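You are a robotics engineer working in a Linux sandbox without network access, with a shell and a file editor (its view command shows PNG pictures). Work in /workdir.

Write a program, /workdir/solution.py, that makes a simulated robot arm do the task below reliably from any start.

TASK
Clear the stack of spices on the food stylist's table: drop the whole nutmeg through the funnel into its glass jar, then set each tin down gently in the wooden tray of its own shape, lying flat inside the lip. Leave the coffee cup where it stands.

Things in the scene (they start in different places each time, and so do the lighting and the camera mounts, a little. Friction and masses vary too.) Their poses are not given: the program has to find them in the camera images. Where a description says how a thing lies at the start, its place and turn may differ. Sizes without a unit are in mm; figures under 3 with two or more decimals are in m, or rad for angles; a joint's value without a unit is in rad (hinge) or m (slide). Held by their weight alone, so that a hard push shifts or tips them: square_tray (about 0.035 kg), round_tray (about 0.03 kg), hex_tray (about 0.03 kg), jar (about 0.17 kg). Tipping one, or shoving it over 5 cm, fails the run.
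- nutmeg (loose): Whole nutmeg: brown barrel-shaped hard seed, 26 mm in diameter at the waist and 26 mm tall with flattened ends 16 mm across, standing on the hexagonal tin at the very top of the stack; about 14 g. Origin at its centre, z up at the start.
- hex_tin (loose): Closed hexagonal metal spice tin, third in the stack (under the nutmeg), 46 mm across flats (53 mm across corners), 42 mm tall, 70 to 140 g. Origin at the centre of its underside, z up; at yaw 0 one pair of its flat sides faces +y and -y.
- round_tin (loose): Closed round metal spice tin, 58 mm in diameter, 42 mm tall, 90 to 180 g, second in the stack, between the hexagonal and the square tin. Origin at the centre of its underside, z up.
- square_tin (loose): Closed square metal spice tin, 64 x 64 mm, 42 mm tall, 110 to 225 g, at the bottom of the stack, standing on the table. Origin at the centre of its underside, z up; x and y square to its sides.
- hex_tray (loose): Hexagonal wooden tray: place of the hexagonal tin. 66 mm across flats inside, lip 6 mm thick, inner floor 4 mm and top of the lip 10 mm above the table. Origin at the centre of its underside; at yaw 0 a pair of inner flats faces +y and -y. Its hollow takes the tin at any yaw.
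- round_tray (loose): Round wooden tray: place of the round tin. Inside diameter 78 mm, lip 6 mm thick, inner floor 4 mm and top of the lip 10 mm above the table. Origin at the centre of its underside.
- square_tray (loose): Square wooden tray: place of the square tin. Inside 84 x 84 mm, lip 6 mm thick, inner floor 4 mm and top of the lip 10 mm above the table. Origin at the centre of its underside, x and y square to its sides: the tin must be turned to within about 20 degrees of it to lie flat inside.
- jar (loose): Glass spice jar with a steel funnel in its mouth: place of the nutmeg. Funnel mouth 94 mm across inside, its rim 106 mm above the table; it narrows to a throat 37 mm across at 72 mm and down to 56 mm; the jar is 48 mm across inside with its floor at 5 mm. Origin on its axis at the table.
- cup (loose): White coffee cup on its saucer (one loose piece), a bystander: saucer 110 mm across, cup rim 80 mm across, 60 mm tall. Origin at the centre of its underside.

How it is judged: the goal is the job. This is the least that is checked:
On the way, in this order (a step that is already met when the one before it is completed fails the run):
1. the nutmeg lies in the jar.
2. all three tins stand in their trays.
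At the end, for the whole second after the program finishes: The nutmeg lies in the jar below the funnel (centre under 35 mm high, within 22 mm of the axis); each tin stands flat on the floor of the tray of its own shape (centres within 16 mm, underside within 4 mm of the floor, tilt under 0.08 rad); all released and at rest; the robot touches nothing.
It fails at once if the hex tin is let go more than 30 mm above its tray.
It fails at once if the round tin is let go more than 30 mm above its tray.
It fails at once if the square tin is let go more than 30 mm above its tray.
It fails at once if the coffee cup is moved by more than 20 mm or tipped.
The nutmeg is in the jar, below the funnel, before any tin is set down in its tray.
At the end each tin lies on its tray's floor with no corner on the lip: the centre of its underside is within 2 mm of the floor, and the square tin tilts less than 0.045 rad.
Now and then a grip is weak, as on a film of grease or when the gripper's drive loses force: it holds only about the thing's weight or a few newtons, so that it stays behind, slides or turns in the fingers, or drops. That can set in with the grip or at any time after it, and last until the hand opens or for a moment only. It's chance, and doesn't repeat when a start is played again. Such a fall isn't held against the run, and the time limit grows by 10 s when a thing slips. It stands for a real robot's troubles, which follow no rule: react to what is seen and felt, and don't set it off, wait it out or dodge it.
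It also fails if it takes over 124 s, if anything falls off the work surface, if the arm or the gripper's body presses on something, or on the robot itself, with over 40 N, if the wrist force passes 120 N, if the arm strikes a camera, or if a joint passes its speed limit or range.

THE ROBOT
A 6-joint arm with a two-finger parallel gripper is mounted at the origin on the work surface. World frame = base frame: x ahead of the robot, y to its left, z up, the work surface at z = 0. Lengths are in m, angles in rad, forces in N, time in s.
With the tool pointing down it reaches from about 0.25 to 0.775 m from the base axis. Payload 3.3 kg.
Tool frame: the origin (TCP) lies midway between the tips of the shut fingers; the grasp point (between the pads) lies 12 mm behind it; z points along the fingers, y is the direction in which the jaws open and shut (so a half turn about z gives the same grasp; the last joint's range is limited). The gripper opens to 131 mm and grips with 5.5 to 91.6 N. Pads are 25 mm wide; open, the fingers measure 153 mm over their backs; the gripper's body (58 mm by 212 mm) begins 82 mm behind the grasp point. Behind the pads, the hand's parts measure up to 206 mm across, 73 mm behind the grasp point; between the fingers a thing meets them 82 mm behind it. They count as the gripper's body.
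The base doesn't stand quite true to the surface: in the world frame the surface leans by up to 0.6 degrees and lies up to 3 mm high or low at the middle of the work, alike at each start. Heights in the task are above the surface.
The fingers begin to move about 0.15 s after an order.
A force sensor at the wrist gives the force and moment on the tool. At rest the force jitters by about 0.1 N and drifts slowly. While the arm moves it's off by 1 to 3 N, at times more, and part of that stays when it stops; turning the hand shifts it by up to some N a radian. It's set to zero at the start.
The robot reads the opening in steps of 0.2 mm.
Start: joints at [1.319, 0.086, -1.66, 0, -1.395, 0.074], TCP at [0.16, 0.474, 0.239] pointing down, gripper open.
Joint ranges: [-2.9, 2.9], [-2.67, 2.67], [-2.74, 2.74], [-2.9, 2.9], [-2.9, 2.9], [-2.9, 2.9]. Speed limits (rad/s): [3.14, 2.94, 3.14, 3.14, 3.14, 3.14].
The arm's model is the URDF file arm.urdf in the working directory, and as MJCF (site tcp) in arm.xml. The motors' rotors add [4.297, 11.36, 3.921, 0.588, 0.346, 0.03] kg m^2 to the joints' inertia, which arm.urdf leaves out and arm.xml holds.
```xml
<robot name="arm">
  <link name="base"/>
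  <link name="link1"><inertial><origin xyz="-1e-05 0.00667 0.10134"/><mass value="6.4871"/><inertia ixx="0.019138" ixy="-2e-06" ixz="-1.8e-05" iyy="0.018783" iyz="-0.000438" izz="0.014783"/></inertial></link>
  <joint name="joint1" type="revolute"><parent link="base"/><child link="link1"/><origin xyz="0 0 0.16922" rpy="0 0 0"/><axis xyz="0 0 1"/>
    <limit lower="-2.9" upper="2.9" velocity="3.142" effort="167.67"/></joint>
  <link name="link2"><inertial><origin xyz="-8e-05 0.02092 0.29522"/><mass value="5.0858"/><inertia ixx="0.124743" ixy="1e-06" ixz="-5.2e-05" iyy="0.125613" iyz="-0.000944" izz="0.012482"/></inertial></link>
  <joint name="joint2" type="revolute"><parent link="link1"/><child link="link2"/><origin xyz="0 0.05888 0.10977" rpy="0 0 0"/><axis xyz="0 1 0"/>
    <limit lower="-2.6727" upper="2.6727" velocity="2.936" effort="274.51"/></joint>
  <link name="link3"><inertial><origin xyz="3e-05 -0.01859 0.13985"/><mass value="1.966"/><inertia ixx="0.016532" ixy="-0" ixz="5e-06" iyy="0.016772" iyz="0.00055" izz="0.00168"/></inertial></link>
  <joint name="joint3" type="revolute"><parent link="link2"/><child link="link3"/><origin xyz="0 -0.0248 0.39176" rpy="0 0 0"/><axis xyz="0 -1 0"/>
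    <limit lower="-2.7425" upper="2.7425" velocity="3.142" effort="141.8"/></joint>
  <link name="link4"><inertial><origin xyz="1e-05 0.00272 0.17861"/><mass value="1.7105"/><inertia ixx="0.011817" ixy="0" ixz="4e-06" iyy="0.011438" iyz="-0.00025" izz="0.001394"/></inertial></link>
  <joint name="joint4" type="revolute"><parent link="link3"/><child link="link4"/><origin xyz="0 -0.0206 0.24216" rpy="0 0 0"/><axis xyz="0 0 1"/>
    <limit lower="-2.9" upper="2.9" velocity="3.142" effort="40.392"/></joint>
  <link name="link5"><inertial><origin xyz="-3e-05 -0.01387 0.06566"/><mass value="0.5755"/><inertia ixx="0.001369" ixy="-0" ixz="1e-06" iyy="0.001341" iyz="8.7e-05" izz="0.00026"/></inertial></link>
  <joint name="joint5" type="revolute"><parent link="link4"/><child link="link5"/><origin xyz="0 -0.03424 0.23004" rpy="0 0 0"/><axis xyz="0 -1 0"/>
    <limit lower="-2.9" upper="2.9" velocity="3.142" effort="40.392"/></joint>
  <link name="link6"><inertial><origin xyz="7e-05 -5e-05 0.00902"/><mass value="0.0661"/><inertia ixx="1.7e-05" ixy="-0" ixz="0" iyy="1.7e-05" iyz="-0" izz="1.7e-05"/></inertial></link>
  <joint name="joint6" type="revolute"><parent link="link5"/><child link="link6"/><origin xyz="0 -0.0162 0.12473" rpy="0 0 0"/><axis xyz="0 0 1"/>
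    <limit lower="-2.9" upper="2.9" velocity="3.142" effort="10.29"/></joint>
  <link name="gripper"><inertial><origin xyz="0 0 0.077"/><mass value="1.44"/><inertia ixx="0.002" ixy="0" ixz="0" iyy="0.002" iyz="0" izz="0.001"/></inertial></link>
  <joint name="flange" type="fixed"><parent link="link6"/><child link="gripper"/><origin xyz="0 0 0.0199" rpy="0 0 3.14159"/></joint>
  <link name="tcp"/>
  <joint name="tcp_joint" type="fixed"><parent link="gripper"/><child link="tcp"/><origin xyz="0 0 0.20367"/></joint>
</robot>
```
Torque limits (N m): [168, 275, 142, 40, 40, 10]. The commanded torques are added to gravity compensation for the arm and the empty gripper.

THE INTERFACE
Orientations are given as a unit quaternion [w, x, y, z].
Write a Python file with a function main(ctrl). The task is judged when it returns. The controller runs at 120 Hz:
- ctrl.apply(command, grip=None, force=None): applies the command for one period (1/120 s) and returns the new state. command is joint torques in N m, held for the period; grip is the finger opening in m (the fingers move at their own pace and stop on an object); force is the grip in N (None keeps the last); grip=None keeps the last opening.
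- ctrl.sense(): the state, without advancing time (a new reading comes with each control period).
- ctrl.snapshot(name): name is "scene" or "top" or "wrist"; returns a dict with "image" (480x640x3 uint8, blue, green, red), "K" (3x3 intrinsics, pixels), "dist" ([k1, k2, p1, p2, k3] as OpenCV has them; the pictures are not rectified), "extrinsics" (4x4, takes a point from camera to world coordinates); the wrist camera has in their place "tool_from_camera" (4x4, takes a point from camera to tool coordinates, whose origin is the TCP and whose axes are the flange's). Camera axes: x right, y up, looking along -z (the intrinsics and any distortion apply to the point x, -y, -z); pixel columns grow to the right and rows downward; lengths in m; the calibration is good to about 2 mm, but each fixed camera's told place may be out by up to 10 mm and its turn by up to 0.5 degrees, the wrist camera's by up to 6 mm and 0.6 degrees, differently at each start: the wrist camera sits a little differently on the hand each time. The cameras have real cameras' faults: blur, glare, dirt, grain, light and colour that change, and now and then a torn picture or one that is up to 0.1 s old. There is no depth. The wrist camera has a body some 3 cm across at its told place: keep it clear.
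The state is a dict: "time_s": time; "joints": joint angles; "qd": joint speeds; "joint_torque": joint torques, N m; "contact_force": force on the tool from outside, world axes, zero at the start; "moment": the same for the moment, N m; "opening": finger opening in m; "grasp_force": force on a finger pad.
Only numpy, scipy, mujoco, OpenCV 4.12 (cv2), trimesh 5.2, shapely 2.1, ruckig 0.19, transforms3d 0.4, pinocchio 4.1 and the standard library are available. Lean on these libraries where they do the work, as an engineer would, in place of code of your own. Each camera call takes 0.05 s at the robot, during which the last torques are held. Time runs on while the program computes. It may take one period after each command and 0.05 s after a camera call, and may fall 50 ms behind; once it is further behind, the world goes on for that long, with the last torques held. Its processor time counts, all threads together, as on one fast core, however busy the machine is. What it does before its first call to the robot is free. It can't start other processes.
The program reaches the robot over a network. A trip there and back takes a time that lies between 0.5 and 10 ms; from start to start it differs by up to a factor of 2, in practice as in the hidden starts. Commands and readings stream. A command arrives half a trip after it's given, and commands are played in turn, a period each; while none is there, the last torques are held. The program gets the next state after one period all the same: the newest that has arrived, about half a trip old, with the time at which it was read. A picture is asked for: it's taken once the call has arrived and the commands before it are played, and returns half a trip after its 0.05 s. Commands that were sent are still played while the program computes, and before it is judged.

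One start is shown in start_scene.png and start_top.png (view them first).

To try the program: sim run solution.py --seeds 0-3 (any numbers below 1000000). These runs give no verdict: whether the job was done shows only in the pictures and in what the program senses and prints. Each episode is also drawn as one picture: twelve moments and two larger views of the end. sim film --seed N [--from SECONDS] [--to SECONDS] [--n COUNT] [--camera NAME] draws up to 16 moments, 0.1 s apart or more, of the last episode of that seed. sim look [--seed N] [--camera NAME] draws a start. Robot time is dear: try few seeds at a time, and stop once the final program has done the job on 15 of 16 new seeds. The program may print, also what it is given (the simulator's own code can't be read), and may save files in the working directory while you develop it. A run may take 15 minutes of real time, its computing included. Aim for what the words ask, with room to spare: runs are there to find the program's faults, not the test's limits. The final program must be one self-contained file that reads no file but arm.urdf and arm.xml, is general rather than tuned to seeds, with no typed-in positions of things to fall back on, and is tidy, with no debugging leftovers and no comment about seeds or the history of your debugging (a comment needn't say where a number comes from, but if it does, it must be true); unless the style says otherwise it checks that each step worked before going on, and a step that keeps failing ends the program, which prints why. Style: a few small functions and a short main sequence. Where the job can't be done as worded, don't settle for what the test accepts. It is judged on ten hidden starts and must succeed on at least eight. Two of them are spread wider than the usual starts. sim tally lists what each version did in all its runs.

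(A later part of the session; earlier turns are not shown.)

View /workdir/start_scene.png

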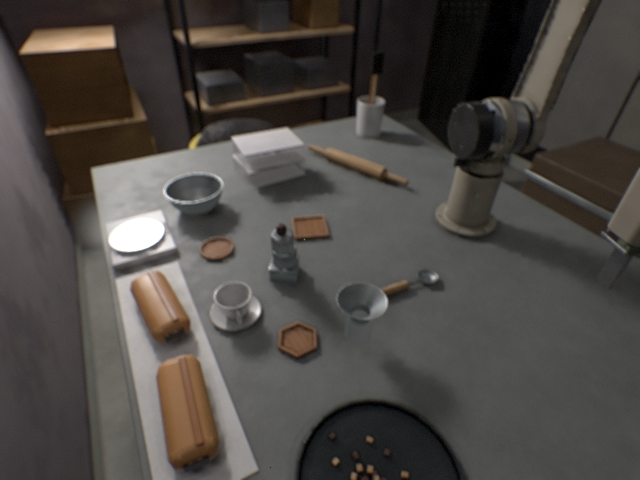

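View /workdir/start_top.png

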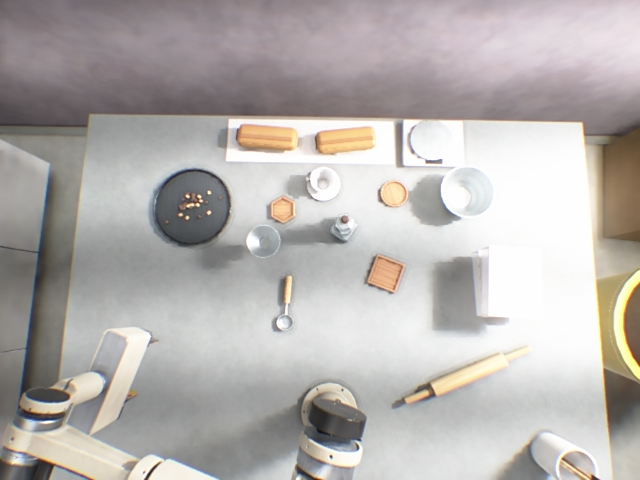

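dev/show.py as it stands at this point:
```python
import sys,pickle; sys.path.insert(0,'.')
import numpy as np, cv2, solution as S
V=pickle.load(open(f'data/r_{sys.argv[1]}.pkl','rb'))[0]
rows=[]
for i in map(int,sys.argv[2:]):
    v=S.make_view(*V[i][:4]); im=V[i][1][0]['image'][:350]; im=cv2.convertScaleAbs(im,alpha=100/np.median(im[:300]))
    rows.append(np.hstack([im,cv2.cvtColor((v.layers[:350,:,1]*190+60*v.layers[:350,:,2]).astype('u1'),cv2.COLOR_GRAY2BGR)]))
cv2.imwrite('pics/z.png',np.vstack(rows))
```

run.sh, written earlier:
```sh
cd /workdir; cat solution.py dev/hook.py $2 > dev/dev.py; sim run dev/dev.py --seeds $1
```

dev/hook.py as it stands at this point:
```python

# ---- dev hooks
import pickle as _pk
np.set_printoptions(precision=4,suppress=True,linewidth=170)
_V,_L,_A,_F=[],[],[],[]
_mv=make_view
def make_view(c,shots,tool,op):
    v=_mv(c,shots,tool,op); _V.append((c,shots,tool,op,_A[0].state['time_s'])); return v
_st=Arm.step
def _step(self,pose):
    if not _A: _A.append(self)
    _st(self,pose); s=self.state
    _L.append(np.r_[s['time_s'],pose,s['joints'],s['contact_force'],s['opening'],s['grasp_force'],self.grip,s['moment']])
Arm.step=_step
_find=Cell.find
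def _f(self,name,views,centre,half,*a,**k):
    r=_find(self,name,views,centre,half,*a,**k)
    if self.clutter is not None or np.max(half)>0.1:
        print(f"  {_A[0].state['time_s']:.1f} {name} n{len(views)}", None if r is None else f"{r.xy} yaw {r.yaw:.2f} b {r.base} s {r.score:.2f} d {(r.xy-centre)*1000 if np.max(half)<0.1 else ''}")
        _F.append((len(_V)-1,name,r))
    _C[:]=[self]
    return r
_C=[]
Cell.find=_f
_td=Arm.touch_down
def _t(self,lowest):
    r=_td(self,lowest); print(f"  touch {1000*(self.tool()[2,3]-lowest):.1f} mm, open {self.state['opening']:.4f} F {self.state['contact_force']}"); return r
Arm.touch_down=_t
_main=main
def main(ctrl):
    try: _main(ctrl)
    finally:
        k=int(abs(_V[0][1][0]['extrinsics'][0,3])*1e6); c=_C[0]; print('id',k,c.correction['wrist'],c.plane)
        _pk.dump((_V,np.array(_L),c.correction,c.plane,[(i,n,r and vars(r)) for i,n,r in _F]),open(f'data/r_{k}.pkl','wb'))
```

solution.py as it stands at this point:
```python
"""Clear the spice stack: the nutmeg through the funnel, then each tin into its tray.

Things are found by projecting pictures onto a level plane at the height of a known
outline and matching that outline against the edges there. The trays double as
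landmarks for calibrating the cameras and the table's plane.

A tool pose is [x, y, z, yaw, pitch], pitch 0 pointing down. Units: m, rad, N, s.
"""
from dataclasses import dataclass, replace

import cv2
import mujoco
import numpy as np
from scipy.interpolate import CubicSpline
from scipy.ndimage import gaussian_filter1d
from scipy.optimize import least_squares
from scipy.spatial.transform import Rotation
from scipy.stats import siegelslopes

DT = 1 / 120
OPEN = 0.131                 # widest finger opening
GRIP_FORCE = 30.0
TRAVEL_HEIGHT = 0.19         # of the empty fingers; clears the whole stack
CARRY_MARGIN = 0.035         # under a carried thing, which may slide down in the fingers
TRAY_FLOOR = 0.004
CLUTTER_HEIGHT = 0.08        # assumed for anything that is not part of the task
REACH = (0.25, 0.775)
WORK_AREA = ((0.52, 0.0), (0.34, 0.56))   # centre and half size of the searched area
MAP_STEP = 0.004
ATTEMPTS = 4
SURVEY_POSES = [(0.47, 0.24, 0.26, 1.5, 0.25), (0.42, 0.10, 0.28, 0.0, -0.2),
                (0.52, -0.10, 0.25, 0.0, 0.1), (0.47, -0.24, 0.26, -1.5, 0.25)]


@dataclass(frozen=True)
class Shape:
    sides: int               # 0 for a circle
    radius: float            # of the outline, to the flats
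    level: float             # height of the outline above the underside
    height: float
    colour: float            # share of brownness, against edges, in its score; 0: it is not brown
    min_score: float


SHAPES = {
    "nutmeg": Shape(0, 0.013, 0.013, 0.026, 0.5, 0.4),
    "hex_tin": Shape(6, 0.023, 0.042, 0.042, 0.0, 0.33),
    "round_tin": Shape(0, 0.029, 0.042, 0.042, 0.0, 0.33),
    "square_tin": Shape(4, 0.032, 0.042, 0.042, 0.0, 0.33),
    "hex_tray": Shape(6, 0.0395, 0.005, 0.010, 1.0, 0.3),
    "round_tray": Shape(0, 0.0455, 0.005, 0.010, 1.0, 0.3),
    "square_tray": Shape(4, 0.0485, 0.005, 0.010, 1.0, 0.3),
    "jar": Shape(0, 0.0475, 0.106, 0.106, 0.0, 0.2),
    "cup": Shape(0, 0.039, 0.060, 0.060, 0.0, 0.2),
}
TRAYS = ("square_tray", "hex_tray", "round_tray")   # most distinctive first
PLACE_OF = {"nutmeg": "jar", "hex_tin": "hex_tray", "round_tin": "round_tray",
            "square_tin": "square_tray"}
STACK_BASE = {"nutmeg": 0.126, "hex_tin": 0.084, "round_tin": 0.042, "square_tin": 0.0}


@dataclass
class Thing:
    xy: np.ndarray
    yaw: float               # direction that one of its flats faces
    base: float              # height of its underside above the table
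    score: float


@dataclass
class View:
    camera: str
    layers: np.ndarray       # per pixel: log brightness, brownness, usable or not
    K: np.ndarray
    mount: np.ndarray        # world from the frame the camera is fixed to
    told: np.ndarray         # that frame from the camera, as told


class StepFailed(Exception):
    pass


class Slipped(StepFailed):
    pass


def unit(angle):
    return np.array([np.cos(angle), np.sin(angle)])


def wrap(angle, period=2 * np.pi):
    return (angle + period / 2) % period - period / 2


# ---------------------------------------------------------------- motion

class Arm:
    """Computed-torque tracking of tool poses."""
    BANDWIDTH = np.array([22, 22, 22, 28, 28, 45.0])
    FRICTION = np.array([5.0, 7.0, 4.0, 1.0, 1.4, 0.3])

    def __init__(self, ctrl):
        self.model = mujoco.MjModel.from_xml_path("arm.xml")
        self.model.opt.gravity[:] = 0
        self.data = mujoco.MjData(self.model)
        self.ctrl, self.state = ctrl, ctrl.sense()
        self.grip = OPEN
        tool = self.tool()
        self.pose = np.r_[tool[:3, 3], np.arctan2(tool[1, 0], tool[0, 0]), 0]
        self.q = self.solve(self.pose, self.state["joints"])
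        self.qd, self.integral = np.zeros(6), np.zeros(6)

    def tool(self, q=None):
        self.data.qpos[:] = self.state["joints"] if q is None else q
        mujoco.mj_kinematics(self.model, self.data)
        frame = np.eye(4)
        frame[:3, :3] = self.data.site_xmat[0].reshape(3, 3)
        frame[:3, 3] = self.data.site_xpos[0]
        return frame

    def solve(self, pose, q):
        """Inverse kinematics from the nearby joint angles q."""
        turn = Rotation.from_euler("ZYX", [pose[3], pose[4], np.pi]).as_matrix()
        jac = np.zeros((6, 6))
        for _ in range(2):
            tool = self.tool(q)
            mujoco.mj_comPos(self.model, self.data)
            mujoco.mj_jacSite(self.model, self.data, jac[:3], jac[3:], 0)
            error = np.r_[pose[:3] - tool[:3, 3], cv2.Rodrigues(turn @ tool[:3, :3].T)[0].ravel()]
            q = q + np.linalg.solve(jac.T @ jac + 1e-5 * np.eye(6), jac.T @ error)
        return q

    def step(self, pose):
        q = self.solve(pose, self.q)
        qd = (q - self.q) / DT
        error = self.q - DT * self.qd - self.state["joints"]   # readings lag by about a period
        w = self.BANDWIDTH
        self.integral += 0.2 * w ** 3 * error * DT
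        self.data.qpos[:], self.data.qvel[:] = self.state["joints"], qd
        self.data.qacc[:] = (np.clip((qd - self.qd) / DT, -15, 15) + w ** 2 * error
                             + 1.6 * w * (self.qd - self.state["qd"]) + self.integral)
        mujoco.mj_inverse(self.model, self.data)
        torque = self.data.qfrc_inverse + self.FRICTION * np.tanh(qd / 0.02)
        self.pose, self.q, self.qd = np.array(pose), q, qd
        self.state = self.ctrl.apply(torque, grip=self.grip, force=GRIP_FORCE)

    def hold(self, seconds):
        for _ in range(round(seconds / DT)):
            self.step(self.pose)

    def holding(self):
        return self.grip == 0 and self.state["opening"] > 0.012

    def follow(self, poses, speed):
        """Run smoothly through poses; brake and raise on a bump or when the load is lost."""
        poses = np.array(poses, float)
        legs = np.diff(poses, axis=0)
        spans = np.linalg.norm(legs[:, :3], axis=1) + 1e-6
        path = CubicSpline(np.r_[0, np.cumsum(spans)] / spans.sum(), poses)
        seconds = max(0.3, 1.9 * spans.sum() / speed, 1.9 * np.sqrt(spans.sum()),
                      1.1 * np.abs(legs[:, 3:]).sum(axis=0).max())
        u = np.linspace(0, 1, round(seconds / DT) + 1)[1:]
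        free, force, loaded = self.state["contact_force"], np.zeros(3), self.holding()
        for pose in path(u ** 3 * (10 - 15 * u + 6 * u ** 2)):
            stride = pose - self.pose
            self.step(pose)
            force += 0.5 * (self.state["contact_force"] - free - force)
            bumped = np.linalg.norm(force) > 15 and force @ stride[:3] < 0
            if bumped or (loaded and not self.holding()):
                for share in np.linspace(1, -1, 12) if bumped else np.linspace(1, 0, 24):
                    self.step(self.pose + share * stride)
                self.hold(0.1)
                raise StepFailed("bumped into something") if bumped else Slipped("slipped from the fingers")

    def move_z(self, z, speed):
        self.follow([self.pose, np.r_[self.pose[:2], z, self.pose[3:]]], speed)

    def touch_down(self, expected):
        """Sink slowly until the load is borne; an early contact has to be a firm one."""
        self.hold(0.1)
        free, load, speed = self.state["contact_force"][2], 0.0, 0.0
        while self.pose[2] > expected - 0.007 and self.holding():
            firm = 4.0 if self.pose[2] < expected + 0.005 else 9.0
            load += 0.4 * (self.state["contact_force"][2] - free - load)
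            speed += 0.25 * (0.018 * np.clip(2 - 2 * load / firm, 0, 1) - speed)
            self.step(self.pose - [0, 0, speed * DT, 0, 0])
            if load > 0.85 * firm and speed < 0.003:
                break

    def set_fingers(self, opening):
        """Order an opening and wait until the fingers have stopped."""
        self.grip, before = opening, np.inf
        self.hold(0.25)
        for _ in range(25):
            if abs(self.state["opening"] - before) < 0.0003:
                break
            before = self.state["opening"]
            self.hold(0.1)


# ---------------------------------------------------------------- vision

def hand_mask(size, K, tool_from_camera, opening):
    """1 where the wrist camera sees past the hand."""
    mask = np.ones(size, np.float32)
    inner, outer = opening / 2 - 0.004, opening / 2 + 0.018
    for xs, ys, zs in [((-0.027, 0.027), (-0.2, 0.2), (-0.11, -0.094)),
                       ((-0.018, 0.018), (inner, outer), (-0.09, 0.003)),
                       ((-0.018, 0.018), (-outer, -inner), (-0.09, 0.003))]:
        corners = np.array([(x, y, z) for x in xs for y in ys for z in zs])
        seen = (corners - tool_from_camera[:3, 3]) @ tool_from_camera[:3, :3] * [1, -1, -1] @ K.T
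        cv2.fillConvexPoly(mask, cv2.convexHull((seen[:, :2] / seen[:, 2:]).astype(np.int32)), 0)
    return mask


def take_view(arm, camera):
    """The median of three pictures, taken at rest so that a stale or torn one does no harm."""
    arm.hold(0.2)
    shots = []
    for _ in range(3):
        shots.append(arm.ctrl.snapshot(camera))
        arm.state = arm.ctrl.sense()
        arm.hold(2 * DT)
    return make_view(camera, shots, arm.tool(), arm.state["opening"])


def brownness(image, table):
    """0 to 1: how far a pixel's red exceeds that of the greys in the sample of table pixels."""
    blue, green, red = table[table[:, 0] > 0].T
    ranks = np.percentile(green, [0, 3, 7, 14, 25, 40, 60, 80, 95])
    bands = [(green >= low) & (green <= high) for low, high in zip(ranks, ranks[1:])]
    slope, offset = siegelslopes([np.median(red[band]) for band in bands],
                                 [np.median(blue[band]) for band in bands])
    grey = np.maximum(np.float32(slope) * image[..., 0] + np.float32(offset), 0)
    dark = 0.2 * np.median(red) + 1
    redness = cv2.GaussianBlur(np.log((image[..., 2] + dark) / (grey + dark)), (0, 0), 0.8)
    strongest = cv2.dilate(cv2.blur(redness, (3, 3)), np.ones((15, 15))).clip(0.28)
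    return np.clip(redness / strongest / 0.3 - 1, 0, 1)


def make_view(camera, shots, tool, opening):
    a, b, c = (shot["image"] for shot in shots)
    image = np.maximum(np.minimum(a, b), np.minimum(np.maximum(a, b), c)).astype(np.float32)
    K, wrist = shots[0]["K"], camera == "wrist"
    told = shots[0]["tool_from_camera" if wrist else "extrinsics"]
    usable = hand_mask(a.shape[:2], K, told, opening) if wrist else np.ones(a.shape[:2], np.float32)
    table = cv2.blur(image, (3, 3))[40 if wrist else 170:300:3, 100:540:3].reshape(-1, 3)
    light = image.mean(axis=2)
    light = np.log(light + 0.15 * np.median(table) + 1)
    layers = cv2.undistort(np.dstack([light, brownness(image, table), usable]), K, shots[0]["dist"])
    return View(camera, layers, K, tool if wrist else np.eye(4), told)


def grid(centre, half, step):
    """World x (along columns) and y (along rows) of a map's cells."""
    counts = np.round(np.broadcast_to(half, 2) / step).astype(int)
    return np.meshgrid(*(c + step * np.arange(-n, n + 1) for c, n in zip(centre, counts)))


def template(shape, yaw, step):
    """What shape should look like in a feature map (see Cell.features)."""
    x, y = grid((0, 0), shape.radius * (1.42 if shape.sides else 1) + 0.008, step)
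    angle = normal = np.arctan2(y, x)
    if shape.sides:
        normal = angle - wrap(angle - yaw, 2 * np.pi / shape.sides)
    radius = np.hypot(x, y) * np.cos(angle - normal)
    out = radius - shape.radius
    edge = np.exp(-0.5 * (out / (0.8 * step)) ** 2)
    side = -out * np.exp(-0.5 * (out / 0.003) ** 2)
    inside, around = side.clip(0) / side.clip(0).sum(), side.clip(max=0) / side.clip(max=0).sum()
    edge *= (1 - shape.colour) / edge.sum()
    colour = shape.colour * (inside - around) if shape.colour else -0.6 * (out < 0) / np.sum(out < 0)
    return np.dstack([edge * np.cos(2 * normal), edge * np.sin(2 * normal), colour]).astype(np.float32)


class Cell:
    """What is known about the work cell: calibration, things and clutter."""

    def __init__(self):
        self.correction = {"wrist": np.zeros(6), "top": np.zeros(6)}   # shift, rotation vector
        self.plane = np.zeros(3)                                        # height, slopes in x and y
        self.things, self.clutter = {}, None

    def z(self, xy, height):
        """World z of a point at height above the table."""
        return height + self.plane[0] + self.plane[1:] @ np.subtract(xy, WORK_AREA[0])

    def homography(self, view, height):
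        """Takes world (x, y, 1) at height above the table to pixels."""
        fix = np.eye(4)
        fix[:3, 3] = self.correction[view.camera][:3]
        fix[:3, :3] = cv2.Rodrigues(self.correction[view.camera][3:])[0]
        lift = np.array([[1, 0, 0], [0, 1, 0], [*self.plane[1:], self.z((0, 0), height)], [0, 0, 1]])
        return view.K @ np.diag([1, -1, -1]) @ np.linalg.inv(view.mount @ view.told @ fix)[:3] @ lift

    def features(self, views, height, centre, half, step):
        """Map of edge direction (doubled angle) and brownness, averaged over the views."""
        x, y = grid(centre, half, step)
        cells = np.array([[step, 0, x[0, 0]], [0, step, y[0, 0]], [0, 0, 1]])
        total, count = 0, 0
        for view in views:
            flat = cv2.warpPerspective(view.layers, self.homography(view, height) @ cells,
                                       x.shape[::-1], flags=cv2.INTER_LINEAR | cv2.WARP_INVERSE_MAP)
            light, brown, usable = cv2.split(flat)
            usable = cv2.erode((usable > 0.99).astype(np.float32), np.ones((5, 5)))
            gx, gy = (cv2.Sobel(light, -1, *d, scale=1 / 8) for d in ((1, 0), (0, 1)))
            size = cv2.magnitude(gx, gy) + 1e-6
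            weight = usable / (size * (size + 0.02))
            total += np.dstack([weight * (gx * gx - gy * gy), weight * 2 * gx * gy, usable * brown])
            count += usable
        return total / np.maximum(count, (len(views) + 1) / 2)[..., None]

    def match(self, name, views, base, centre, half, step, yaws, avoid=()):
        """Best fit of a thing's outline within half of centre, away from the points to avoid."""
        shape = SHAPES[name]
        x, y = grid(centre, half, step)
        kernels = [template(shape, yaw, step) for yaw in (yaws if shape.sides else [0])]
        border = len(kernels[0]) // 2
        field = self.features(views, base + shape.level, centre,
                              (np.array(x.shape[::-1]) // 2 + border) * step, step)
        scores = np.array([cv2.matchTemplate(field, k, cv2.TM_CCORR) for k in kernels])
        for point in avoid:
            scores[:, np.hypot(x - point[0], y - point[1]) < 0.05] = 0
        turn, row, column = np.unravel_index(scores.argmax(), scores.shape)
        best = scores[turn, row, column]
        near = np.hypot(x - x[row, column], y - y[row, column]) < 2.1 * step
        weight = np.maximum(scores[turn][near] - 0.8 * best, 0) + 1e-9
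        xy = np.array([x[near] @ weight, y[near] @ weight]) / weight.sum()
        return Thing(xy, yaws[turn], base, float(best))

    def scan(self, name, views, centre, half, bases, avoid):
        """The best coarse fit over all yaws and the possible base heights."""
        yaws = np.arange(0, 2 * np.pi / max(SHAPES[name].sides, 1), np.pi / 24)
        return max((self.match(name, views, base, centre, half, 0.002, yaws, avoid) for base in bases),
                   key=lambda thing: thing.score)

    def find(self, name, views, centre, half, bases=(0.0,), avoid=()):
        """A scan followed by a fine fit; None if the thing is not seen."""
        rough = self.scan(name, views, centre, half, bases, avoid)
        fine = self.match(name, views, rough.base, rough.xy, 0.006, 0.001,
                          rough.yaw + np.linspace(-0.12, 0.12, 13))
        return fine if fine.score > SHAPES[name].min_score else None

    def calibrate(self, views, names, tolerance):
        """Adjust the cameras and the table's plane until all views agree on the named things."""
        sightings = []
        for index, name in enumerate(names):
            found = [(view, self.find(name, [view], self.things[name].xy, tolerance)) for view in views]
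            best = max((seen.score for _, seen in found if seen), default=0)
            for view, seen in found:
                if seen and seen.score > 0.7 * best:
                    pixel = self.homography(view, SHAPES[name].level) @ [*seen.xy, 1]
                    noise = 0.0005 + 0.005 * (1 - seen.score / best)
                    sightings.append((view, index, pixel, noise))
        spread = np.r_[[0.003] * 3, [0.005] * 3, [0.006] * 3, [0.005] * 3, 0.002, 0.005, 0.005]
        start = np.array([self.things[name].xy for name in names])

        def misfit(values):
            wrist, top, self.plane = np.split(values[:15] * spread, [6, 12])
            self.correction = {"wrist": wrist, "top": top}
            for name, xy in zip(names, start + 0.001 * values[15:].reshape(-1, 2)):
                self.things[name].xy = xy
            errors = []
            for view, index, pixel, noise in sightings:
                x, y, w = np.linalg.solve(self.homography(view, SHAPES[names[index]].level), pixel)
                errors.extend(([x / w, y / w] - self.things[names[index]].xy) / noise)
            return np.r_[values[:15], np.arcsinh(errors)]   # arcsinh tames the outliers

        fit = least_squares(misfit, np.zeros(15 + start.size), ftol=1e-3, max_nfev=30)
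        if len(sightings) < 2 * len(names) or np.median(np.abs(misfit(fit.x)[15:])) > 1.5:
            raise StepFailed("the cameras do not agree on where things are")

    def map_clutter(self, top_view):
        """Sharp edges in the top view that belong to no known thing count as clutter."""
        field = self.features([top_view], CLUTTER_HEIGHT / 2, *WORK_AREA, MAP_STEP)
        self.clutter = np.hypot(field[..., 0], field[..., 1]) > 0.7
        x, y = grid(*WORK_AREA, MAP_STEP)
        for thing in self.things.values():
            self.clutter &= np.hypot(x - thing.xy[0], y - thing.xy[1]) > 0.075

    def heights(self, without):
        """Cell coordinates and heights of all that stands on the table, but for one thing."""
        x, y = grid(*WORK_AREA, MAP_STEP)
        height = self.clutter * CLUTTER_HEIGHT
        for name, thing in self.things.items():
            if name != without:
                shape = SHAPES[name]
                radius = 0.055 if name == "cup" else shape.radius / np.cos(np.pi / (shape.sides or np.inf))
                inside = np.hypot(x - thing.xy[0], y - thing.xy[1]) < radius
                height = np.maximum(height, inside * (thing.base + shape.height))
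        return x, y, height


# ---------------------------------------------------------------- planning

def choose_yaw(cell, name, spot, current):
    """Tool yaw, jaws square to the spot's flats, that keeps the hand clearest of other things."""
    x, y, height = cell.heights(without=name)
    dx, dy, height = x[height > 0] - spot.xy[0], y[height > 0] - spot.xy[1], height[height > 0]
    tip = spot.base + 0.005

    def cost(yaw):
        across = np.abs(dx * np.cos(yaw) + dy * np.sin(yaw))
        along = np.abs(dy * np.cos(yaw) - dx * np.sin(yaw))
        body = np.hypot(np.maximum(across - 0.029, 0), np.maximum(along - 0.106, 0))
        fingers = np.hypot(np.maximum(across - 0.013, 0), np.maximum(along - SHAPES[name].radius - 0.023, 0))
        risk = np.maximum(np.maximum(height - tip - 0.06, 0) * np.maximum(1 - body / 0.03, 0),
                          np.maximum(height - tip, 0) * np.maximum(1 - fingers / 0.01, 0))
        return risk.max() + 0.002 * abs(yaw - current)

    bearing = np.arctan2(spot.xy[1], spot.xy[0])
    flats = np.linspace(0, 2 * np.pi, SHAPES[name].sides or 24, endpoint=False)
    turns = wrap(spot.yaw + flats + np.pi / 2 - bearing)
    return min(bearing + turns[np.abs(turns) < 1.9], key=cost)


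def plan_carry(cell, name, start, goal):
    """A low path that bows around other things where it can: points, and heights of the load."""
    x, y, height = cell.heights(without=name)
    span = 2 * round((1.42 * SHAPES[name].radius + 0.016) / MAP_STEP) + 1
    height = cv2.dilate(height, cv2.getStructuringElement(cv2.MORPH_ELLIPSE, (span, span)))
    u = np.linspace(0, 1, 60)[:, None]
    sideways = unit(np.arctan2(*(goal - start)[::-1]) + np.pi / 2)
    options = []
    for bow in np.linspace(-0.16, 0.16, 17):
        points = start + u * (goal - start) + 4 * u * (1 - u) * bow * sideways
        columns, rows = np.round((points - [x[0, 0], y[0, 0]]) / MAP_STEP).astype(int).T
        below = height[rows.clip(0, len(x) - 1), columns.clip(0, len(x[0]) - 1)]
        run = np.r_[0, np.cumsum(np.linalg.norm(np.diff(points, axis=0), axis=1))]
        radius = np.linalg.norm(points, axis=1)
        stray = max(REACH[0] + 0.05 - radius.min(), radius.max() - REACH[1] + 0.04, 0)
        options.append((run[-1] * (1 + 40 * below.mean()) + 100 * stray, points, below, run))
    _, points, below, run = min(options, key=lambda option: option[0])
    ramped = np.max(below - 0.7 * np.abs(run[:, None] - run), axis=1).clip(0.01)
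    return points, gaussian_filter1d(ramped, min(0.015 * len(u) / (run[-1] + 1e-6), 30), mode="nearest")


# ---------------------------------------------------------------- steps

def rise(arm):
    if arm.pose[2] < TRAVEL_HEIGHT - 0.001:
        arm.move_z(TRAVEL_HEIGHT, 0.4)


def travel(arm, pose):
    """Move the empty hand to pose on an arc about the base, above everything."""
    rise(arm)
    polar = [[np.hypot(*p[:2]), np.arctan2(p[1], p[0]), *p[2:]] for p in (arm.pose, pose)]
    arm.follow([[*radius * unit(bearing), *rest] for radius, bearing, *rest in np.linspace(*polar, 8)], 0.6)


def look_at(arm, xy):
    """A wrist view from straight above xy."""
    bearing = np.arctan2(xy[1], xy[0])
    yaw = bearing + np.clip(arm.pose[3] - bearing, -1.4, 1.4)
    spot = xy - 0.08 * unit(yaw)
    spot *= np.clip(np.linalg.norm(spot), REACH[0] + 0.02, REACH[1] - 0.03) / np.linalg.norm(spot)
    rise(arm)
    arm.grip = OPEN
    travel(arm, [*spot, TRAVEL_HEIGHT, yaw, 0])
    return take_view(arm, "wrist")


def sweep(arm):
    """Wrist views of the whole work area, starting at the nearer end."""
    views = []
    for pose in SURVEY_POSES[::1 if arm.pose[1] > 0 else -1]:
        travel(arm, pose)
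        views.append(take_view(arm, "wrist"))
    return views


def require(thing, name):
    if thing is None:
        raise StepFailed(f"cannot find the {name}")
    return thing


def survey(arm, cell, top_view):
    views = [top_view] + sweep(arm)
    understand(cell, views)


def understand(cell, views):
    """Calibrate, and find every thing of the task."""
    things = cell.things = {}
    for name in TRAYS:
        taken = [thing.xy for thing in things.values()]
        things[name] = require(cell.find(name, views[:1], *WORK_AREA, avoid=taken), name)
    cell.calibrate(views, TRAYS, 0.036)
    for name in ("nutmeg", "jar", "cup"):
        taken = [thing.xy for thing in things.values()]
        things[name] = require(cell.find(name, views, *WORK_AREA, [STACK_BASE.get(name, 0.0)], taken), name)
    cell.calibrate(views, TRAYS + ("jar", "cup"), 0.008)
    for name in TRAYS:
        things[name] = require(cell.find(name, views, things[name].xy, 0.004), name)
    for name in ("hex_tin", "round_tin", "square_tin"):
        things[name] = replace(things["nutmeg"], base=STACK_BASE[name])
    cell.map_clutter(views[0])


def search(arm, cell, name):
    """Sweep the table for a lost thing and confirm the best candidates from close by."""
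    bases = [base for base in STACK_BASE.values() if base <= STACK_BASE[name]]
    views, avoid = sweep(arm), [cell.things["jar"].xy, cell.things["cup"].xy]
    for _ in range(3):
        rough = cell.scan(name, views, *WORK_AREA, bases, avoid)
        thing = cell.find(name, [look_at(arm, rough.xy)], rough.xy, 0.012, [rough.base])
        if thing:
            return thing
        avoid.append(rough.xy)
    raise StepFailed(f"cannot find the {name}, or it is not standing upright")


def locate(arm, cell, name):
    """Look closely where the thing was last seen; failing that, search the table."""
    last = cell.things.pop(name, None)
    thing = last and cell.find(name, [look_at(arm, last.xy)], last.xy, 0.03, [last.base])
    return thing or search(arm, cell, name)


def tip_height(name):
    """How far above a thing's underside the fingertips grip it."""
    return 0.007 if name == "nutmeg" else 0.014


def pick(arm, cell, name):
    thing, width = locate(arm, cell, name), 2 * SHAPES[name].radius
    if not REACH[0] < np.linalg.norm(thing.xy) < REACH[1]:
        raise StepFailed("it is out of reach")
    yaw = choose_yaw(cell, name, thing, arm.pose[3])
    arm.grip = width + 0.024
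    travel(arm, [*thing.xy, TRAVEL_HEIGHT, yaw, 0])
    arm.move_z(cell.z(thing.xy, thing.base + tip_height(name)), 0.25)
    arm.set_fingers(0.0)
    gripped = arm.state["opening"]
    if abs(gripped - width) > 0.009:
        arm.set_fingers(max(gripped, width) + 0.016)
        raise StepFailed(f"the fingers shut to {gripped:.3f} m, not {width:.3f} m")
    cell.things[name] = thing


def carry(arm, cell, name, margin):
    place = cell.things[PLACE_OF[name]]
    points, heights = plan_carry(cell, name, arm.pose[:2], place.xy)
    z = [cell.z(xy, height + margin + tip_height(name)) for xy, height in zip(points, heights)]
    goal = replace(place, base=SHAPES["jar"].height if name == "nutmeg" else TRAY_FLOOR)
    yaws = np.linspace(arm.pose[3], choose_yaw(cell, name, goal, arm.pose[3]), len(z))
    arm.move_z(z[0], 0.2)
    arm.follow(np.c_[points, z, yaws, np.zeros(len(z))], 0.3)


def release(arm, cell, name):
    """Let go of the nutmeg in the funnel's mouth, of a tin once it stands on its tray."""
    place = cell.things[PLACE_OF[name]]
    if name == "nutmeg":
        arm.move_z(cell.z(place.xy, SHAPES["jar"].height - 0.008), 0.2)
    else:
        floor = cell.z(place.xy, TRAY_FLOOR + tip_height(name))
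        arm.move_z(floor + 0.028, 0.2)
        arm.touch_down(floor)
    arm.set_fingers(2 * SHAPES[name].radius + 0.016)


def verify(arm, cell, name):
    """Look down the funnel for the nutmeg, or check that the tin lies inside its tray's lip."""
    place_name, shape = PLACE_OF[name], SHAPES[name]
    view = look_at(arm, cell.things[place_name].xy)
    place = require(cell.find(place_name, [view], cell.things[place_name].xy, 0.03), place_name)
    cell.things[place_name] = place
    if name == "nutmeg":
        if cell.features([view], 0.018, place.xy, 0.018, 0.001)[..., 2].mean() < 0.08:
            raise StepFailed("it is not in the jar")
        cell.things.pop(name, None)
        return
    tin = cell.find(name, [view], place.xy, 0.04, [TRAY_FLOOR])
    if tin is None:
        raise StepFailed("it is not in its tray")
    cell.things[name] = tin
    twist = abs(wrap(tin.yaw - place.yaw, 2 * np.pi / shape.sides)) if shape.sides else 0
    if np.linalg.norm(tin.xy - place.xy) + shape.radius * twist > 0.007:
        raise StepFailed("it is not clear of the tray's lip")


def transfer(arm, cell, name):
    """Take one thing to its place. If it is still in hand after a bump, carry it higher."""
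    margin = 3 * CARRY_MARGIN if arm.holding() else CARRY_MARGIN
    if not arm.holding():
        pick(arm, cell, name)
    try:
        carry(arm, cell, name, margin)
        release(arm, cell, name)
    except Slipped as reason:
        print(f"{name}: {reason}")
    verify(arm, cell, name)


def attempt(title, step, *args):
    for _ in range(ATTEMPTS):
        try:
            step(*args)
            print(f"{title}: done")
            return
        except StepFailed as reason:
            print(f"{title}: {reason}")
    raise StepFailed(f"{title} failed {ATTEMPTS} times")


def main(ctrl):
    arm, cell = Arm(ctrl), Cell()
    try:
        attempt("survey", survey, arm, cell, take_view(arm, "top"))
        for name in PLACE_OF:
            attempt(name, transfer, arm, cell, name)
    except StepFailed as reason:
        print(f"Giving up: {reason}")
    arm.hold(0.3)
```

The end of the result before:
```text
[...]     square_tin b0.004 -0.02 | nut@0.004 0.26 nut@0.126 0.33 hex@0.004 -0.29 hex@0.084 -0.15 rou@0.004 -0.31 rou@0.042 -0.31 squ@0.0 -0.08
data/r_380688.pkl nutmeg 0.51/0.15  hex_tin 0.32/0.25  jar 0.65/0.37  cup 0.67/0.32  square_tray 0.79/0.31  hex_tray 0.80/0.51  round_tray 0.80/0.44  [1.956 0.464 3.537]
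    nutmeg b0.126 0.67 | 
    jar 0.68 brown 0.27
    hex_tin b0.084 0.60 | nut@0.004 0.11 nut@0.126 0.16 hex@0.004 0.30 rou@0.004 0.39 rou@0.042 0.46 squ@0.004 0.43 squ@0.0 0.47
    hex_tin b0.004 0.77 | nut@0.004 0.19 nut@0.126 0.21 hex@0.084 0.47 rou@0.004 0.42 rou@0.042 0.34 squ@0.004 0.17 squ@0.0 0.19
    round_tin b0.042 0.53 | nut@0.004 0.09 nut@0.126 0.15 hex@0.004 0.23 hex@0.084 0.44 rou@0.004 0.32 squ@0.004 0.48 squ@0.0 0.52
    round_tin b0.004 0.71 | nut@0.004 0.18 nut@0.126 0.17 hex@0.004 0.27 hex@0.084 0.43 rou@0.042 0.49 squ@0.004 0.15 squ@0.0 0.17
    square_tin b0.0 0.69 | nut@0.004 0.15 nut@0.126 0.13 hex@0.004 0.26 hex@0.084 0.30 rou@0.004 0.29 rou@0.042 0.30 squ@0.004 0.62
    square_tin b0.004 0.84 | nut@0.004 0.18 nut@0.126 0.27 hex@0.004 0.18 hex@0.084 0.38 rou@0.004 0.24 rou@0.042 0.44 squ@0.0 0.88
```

```bash
cd /workdir; python3 dev/show.py 358300 6 9 ; cp pics/z.png pics/a.png;  python3 dev/show.py 345181 7 9; python3 -c "
import cv2,numpy as np
cv2.imwrite('pics/z.png',np.vstack([cv2.imread('pics/a.png'),cv2.imread('pics/z.png')]))"
cat > dev/off4.py <<'E'
import sys,pickle,time,glob; sys.path.insert(0,'.')
import numpy as np, cv2, solution as S
np.set_printoptions(precision=2,suppress=True,linewidth=170)
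R={}
for f in sorted(glob.glob('data/r_*')):
    V,L,corr,plane,F=pickle.load(open(f,'rb'))
    c=S.Cell(); c.correction=corr;c.plane=plane
    for i,n,r in F:
        if i>4 and r and n.endswith('tin') and r['base']!=0.004:
            v=S.make_view(*V[i][:4])
            order=['hex_tin','round_tin','square_tin']
            for m in order[:order.index(n)+1]:
                b=S.STACK_BASE[m]; t=c.scan(m,[v],r['xy'],0.03,[b],[]); t=c.match(m,[v],b,t.xy,0.006,0.001,t.yaw+np.linspace(-.12,.12,13))
                k=S.template(S.SHAPES[m],t.yaw,0.001); h=len(k)//2
                fld=c.features([v],b+0.042,t.xy,h*0.001,0.001); x,y=S.grid((0,0),h*.001,.001)
                sec=((np.arctan2(y,x)-t.yaw)%(2*np.pi)/(2*np.pi)*12).astype(int).clip(0,11)
                p=np.sort(np.bincount(sec.ravel(),(k*fld).sum(2).ravel())*12)
                R.setdefault((m,n),[]).append((t.score,p[:2].mean(),p[:4].mean(),p[:6].mean()))
for k,v in R.items(): print(k); print(np.array(v).T)
E
python3 dev/off4.py
```

View /workdir/pics/z.png

```text
('hex_tin', 'hex_tin')
[[0.66 0.62 0.56 0.63 0.6  0.58 0.61]
 [0.47 0.37 0.41 0.51 0.43 0.47 0.44]
 [0.5  0.42 0.43 0.54 0.45 0.48 0.49]
 [0.54 0.46 0.47 0.56 0.48 0.52 0.53]]
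('hex_tin', 'round_tin')
[[0.39 0.42 0.44 0.4  0.47 0.43 0.43]
 [0.16 0.06 0.24 0.28 0.17 0.18 0.19]
 [0.23 0.23 0.3  0.31 0.29 0.27 0.29]
 [0.28 0.31 0.33 0.34 0.35 0.32 0.33]]
('round_tin', 'round_tin')
[[0.49 0.53 0.43 0.59 0.53 0.47 0.53]
 [0.28 0.21 0.23 0.42 0.26 0.17 0.25]
 [0.36 0.29 0.27 0.44 0.34 0.24 0.31]
 [0.39 0.35 0.31 0.47 0.4  0.31 0.36]]
('hex_tin', 'square_tin')
[[ 0.35  0.35  0.49  0.31  0.45  0.32  0.29]
 [-0.08 -0.01  0.05 -0.13  0.2  -0.01 -0.23]
 [ 0.03  0.05  0.11 -0.09  0.28  0.11 -0.15]
 [ 0.09  0.11  0.19 -0.04  0.32  0.19 -0.06]]
('round_tin', 'square_tin')
[[ 0.36  0.38  0.37  0.37  0.48  0.31  0.33]
 [ 0.2   0.11  0.    0.03  0.18  0.15 -0.02]
 [ 0.21  0.17  0.04  0.07  0.28  0.17  0.07]
 [ 0.22  0.19  0.15  0.17  0.32  0.19  0.13]]
('square_tin', 'square_tin')
[[0.7  0.77 0.7  0.78 0.44 0.63 0.7 ]
 [0.51 0.63 0.56 0.65 0.22 0.43 0.48]
 [0.54 0.65 0.58 0.69 0.26 0.48 0.56]
 [0.58 0.67 0.6  0.71 0.31 0.52 0.6 ]]
```

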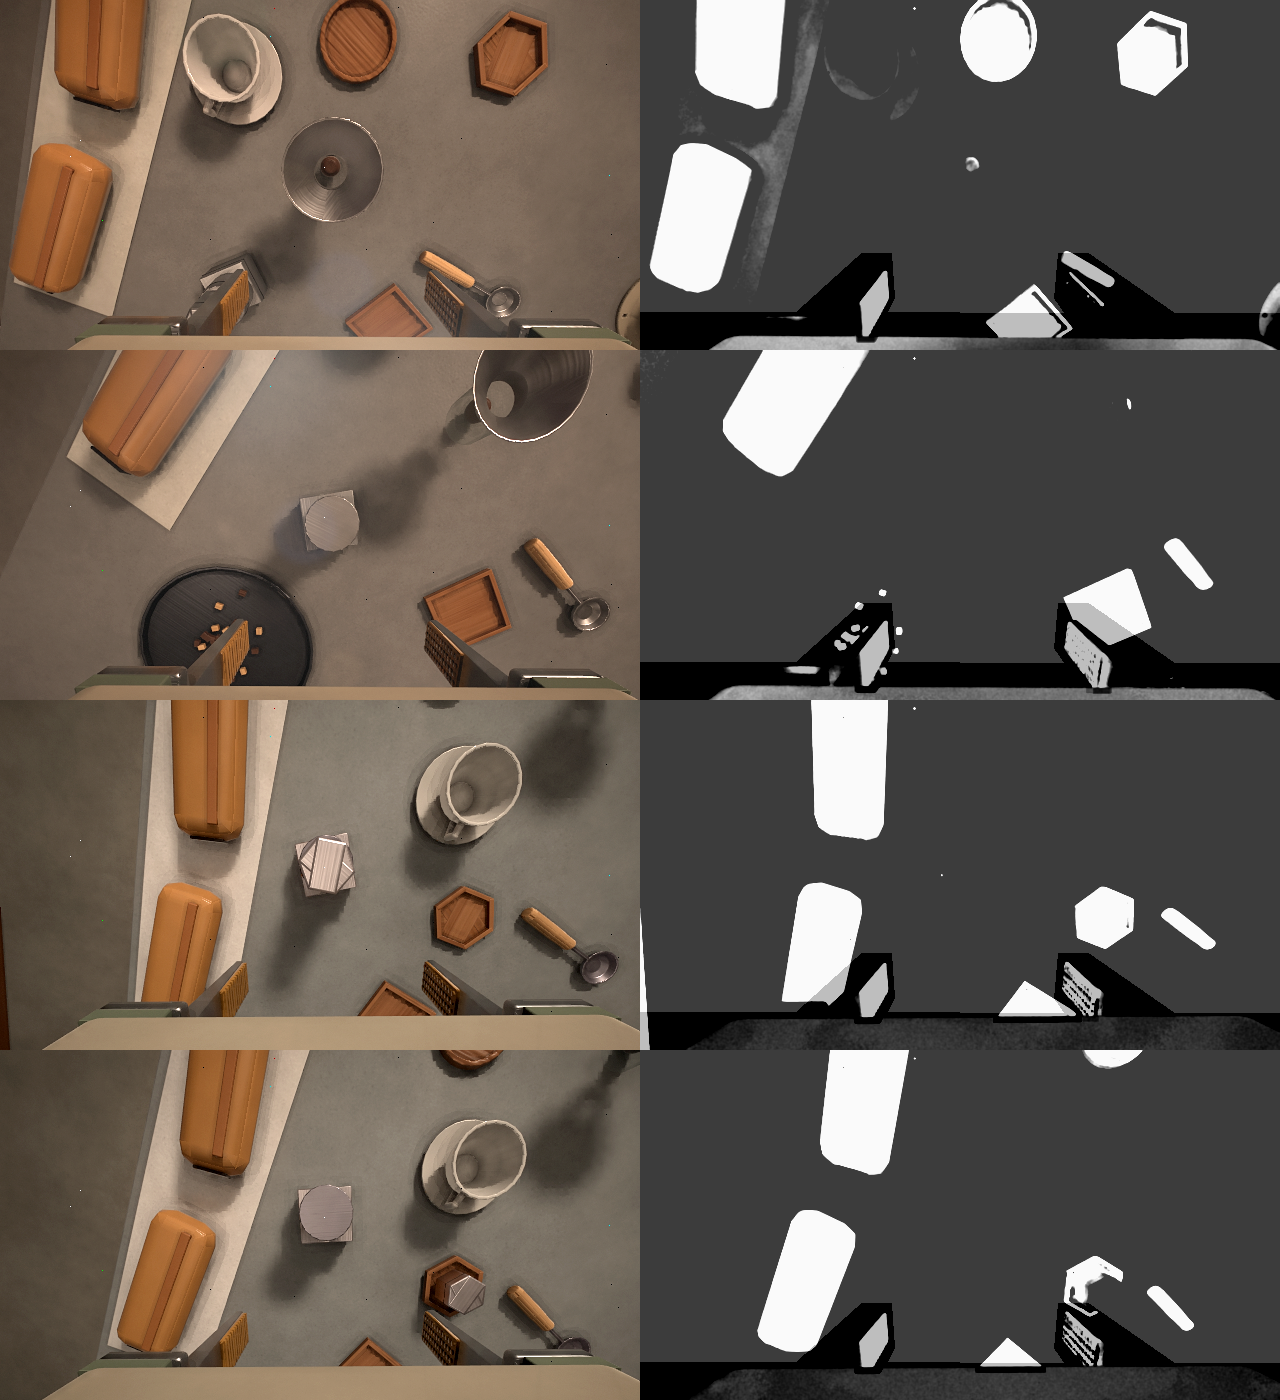

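```bash
cd /workdir; cat > dev/off5.py <<'E'
import sys,pickle,time,glob; sys.path.insert(0,'.')
import numpy as np, cv2, solution as S
ss=S.siegelslopes; last=[]
def spy(*a): r=ss(*a); last[:]=[np.round(r,2),np.round(a[0]),np.round(a[1])]; return r
S.siegelslopes=spy
for f in sorted(glob.glob('data/r_*')):
    V,L,corr,plane,F=pickle.load(open(f,'rb'))
    c=S.Cell(); c.correction=corr;c.plane=plane
    for i,n,r in F:
        if n=='jar' and r:
          for j in (range(1,6) if i<5 else [i]):
            v=S.make_view(*V[j][:4]); d=np.linalg.norm((v.mount@v.told)[:2,3]-r['xy'])
            if d<0.1:
                t=c.scan('nutmeg',[v],r['xy'],0.012,[0.005],[]); t=c.match('nutmeg',[v],0.005,t.xy,0.006,0.001,[0])
                print(f,'FULL ' if j>5 else 'empty',f"{d:.3f} score {t.score:.2f} brown {c.features([v],0.018,r['xy'],0.018,0.001)[...,2].mean():.2f}",*last)
E
python3 dev/off5.py
```

```text
data/r_338973.pkl FULL  0.010 score 0.71 brown 0.28 [0.99 0.08] [ 7. 15. 29. 37. 54. 61. 66. 71.] [ 9. 15. 30. 35. 46. 61. 68. 71.]
data/r_343292.pkl FULL  0.013 score 0.69 brown 0.29 [1.17 2.53] [10. 14. 21. 29. 34. 44. 53. 58.] [ 7. 12. 16. 22. 27. 35. 43. 47.]
data/r_345181.pkl FULL  0.011 score 0.70 brown 0.30 [1.15 5.6 ] [ 33.  39.  43.  55.  81.  94.  99. 103.] [21. 30. 32. 42. 59. 78. 82. 85.]
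data/r_358300.pkl FULL  0.012 score 0.41 brown 0.10 [ 1.06 20.27] [40. 52. 59. 72. 83. 88. 91. 97.] [24. 36. 42. 48. 59. 64. 67. 73.]
data/r_370864.pkl FULL  0.011 score 0.55 brown 0.21 [ 0.99 11.58] [17. 27. 33. 55. 55. 60. 62. 67.] [ 6. 19. 23. 20. 36. 49. 52. 55.]
data/r_377227.pkl FULL  0.011 score 0.78 brown 0.34 [1.28 3.51] [  4.   5.  41.  58.  74.  82.  86. 112.] [ 0.  1. 22. 43. 54. 66. 70. 78.]
data/r_380688.pkl empty 0.002 score 0.12 brown 0.00 [ 1.03 12.38] [ 19.  24.  49.  78.  98. 108. 119. 135.] [ 15.  22.  30.  61.  81.  94. 104. 118.]
data/r_380688.pkl FULL  0.013 score 0.62 brown 0.27 [1.06 9.09] [ 25.  55.  69.  82.  98. 102. 111. 117.] [ 21.  37.  57.  68.  83.  89.  96. 102.]
```

```bash
cd /workdir; python3 - <<'E'
s=open('solution.py').read()
def rep(a,b):
    global s
    assert s.count(a)==1,a
    s=s.replace(a,b)
rep("""    slope, offset = siegelslopes([np.median(red[band]) for band in bands],
                                 [np.median(blue[band]) for band in bands])
    grey = np.maximum(np.float32(slope) * image[..., 0] + np.float32(offset), 0)
""","""    line = siegelslopes([np.median(red[band]) for band in bands], [np.median(blue[band]) for band in bands])
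    offset = float(np.clip(line.intercept, 0, 10))   # the channels' black levels differ
    grey = np.median((red - offset) / blue) * image[..., 0] + offset
""")
rep("0.026, 0.5, 0.4)","0.026, 0.5, 0.28)")
rep("""        if cell.features([view], 0.018, place.xy, 0.018, 0.001)[..., 2].mean() < 0.08:
""","""        if cell.find(name, [view], place.xy, 0.012, [JAR_FLOOR]) is None:
""")
rep("TRAY_FLOOR = 0.004\n","TRAY_FLOOR = 0.004\nJAR_FLOOR = 0.005\n")
rep('''def look_at(arm, xy):
    """A wrist view from straight above xy."""''','''def look_at(arm, xy, back=0.08):
    """A wrist view with the fingers drawn back from xy; by default the camera is straight above it."""''')
rep("xy - 0.08 * unit(yaw)","xy - back * unit(yaw)")
rep('''def search(''','''def inspect(arm, cell, name, guess):
    """Find a thing near guess in two close views, whose parallax confirms its height."""
    views = [look_at(arm, guess.xy), look_at(arm, guess.xy, back=0.0)]
    return cell.find(name, views, guess.xy, 0.03, [guess.base])


def search(''')
rep("thing = cell.find(name, [look_at(arm, rough.xy)], rough.xy, 0.012, [rough.base])","thing = inspect(arm, cell, name, rough)")
rep("""    thing = last and cell.find(name, [look_at(arm, last.xy)], last.xy, 0.03, [last.base])
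    return thing or search(arm, cell, name)""","""    return (last and inspect(arm, cell, name, last)) or search(arm, cell, name)""")
a=s.index('    def touch_down'); b=s.index('    def set_fingers')
s=s[:a]+'''    def touch_down(self, expected):
        """Sink ever more slowly until the load is borne; an early contact has to be a firm one."""
        self.hold(0.1)
        free, load, speed = self.state["contact_force"][2], 0.0, 0.0
        while self.pose[2] > expected - 0.007 and self.holding():
            gap = self.pose[2] - expected
            firm = 3.5 if gap < 0.006 else 9.0
            load += 0.5 * (self.state["contact_force"][2] - free - load)
            wanted = 0.0 if load > firm else np.interp(gap, [0.004, 0.012], [0.007, 0.025])
            speed += 0.25 * (wanted - speed)
            self.step(self.pose - [0, 0, speed * DT, 0, 0])
            if load > firm and speed < 0.001:
                break

'''+s[b:]
open('solution.py','w').write(s)
E
sed -i 's/if self.clutter is not None or np.max(half)>0.1:/if self.clutter is not None or (np.max(half)>0.1 and (r is None or r.score<0.5)):/' dev/hook.py
bash dev/run.sh 3,5,8
```

```text
seed 3: ran (60.79 s, 2.52 s of it while the program computed)
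  peaks (forces smoothed over 0.04 s; joint_speed as a share of its limit): {'wrist_N': 9.06, 'joint_speed': 0.54}
  printed:
      7.6 cup n5 [ 0.653  -0.0197] yaw -0.12 b 0.0 s 0.39 d 
    survey: done
      12.1 nutmeg n2 [ 0.6437 -0.2693] yaw -0.12 b 0.126 s 0.72 d [-0.198  -0.6558]
      20.1 jar n1 [0.6392 0.1436] yaw -0.12 b 0.0 s 0.73 d [-0.0431 -0.1895]
      20.1 nutmeg n1 [0.639  0.1447] yaw -0.12 b 0.005 s 0.59 d [-0.1923  1.1148]
    nutmeg: done
      22.8 hex_tin n2 [ 0.642  -0.2725] yaw 0.32 b 0.084 s 0.63 d [-1.8719 -3.7865]
      touch 2.5 mm, open 0.0459 F [ 0.3166 -1.8942  8.9259]
      33.5 hex_tray n1 [0.398  0.3633] yaw 0.98 b 0.0 s 0.96 d [1.7972 0.0936]
      33.5 hex_tin n1 [0.3961 0.363 ] yaw -0.04 b 0.004 s 0.81 d [-1.8484 -0.2944]
    hex_tin: done
      37.3 round_tin n2 [ 0.6439 -0.2714] yaw -0.12 b 0.042 s 0.48 d [ 0.0874 -2.7057]
      touch 1.1 mm, open 0.0576 F [-1.0591 -0.5747  8.1181]
      46.5 round_tray n1 [ 0.3685 -0.3411] yaw -0.12 b 0.0 s 0.85 d [ 0.8091 -0.0486]
      46.5 round_tin n1 [ 0.3676 -0.3423] yaw -0.12 b 0.004 s 0.76 d [-0.8959 -1.1947]
    round_tin: done
      48.9 square_tin n2 [ 0.6432 -0.2703] yaw 1.22 b 0.0 s 0.73 d [-0.6619 -1.5902]
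      touch 1.0 mm, open 0.0638 F [ 0.9389 -0.2908  1.6846]
      59.1 square_tray n1 [0.5137 0.0054] yaw 1.24 b 0.0 s 0.91 d [ 0.0751 -0.1417]
      59.1 square_tin n1 [0.514  0.0056] yaw 1.24 b 0.004 s 0.89 d [0.2656 0.2474]
    square_tin: done
    id 370864 [ 0.0005  0.0007 -0.0019  0.0019 -0.0012 -0.0022] [ 0.0017 -0.0038 -0.0014]
seed 5: ran (57.4 s, 2.47 s of it while the program computed)
  peaks (forces smoothed over 0.04 s; joint_speed as a share of its limit): {'wrist_N': 20.31, 'joint_speed': 0.8}
  printed:
      7.6 nutmeg n5 [ 0.4097 -0.1692] yaw -0.12 b 0.126 s 0.38 d 
    survey: done
      12.1 nutmeg n2 [ 0.4098 -0.17  ] yaw -0.12 b 0.126 s 0.60 d [ 0.1127 -0.8288]
      18.5 jar n1 [ 0.5929 -0.0787] yaw -0.12 b 0.0 s 0.78 d [-0.5201  0.691 ]
      18.5 nutmeg n1 [ 0.5915 -0.0746] yaw -0.12 b 0.005 s 0.49 d [-1.4262  4.0816]
    nutmeg: done
      20.8 hex_tin n2 [ 0.4127 -0.1681] yaw 0.21 b 0.084 s 0.62 d [2.9907 1.1057]
      touch 0.5 mm, open 0.0459 F [ 0.141  -1.4318  7.6176]
      30.6 hex_tray n1 [0.4219 0.359 ] yaw 0.86 b 0.0 s 0.89 d [-1.1552 -1.1587]
      30.6 hex_tin n1 [0.4227 0.3581] yaw 0.86 b 0.004 s 0.82 d [ 0.7579 -0.9302]
    hex_tin: done
      33.9 round_tin n2 [ 0.4157 -0.1666] yaw -0.12 b 0.042 s 0.39 d [6.0589 2.6313]
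      touch 7.1 mm, open 0.0576 F [-1.5009  2.0954 20.0931]
      41.2 round_tray n1 [ 0.4726 -0.056 ] yaw -0.12 b 0.0 s 0.83 d [-0.6552 -0.4487]
      41.2 round_tin n1 [ 0.4728 -0.0572] yaw -0.12 b 0.004 s 0.66 d [ 0.2063 -1.1413]
    round_tin: done
      43.3 square_tin n2 [ 0.4147 -0.1632] yaw 0.88 b 0.0 s 0.65 d [5.0598 6.0142]
      touch -0.1 mm, open 0.0640 F [-0.2852 -0.7532  4.6667]
      55.7 square_tray n1 [0.6797 0.2059] yaw 1.11 b 0.0 s 0.92 d [-1.7928  1.298 ]
      55.7 square_tin n1 [0.6826 0.2023] yaw 1.12 b 0.004 s 0.84 d [ 2.8977 -3.6063]
    square_tin: done
    id 355252 [-0.0011 -0.0029 -0.0013 -0.0003 -0.0014 -0.0034] [ 0.0007 -0.0053  0.0002]
seed 8: ran (58.89 s, 2.55 s of it while the program computed)
  peaks (forces smoothed over 0.04 s; joint_speed as a share of its limit): {'wrist_N': 10.12, 'joint_speed': 0.55}
  printed:
      7.6 nutmeg n5 [ 0.4288 -0.2697] yaw -0.12 b 0.126 s 0.47 d 
    survey: done
      11.9 nutmeg n2 [ 0.4292 -0.2698] yaw -0.12 b 0.126 s 0.78 d [ 0.4215 -0.0182]
      19.8 jar n1 [0.7039 0.1038] yaw -0.12 b 0.0 s 0.70 d [-0.4999  0.9655]
      19.8 nutmeg n1 [0.706  0.1011] yaw -0.12 b 0.005 s 0.74 d [ 2.045  -2.7092]
    nutmeg: done
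      22.7 hex_tin n2 [ 0.4292 -0.2671] yaw 0.17 b 0.084 s 0.55 d [0.3699 2.6207]
      touch 0.3 mm, open 0.0459 F [-0.5973  0.9284  8.5043]
      30.5 hex_tray n1 [ 0.521  -0.1197] yaw 0.45 b 0.0 s 0.97 d [0.534  0.3904]
      30.5 hex_tin n1 [ 0.5196 -0.1207] yaw 0.43 b 0.004 s 0.80 d [-1.3923 -0.9999]
    hex_tin: done
      32.8 round_tin n2 [ 0.4302 -0.2677] yaw -0.12 b 0.042 s 0.48 d [1.4309 2.0907]
      touch 2.6 mm, open 0.0576 F [-1.7507 -0.1788  9.9772]
      43.6 round_tray n1 [0.3852 0.3511] yaw -0.12 b 0.0 s 0.98 d [-0.2743 -0.4725]
      43.6 round_tin n1 [0.3842 0.3513] yaw -0.12 b 0.004 s 0.78 d [-0.9017  0.2153]
    round_tin: done
      47.2 square_tin n2 [ 0.4285 -0.2644] yaw 0.67 b 0.0 s 0.63 d [-0.263   5.3156]
      touch 1.1 mm, open 0.0640 F [0.1857 2.3398 8.299 ]
      57.2 square_tray n1 [ 0.4312 -0.0039] yaw 1.44 b 0.0 s 0.94 d [-0.8406  1.1666]
      57.2 square_tin n1 [ 0.4319 -0.0046] yaw 1.46 b 0.004 s 0.84 d [ 0.7295 -0.6998]
    square_tin: done
    id 377227 [ 0.0011  0.002  -0.0021  0.0033 -0.0008  0.001 ] [ 0.0012 -0.0018 -0.0033]
seed 3 drawn, picture: /workdir/pics/film_15_3.png
seed 5 drawn, picture: /workdir/pics/film_15_5.png
seed 8 drawn, picture: /workdir/pics/film_15_8.png
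3 run
```

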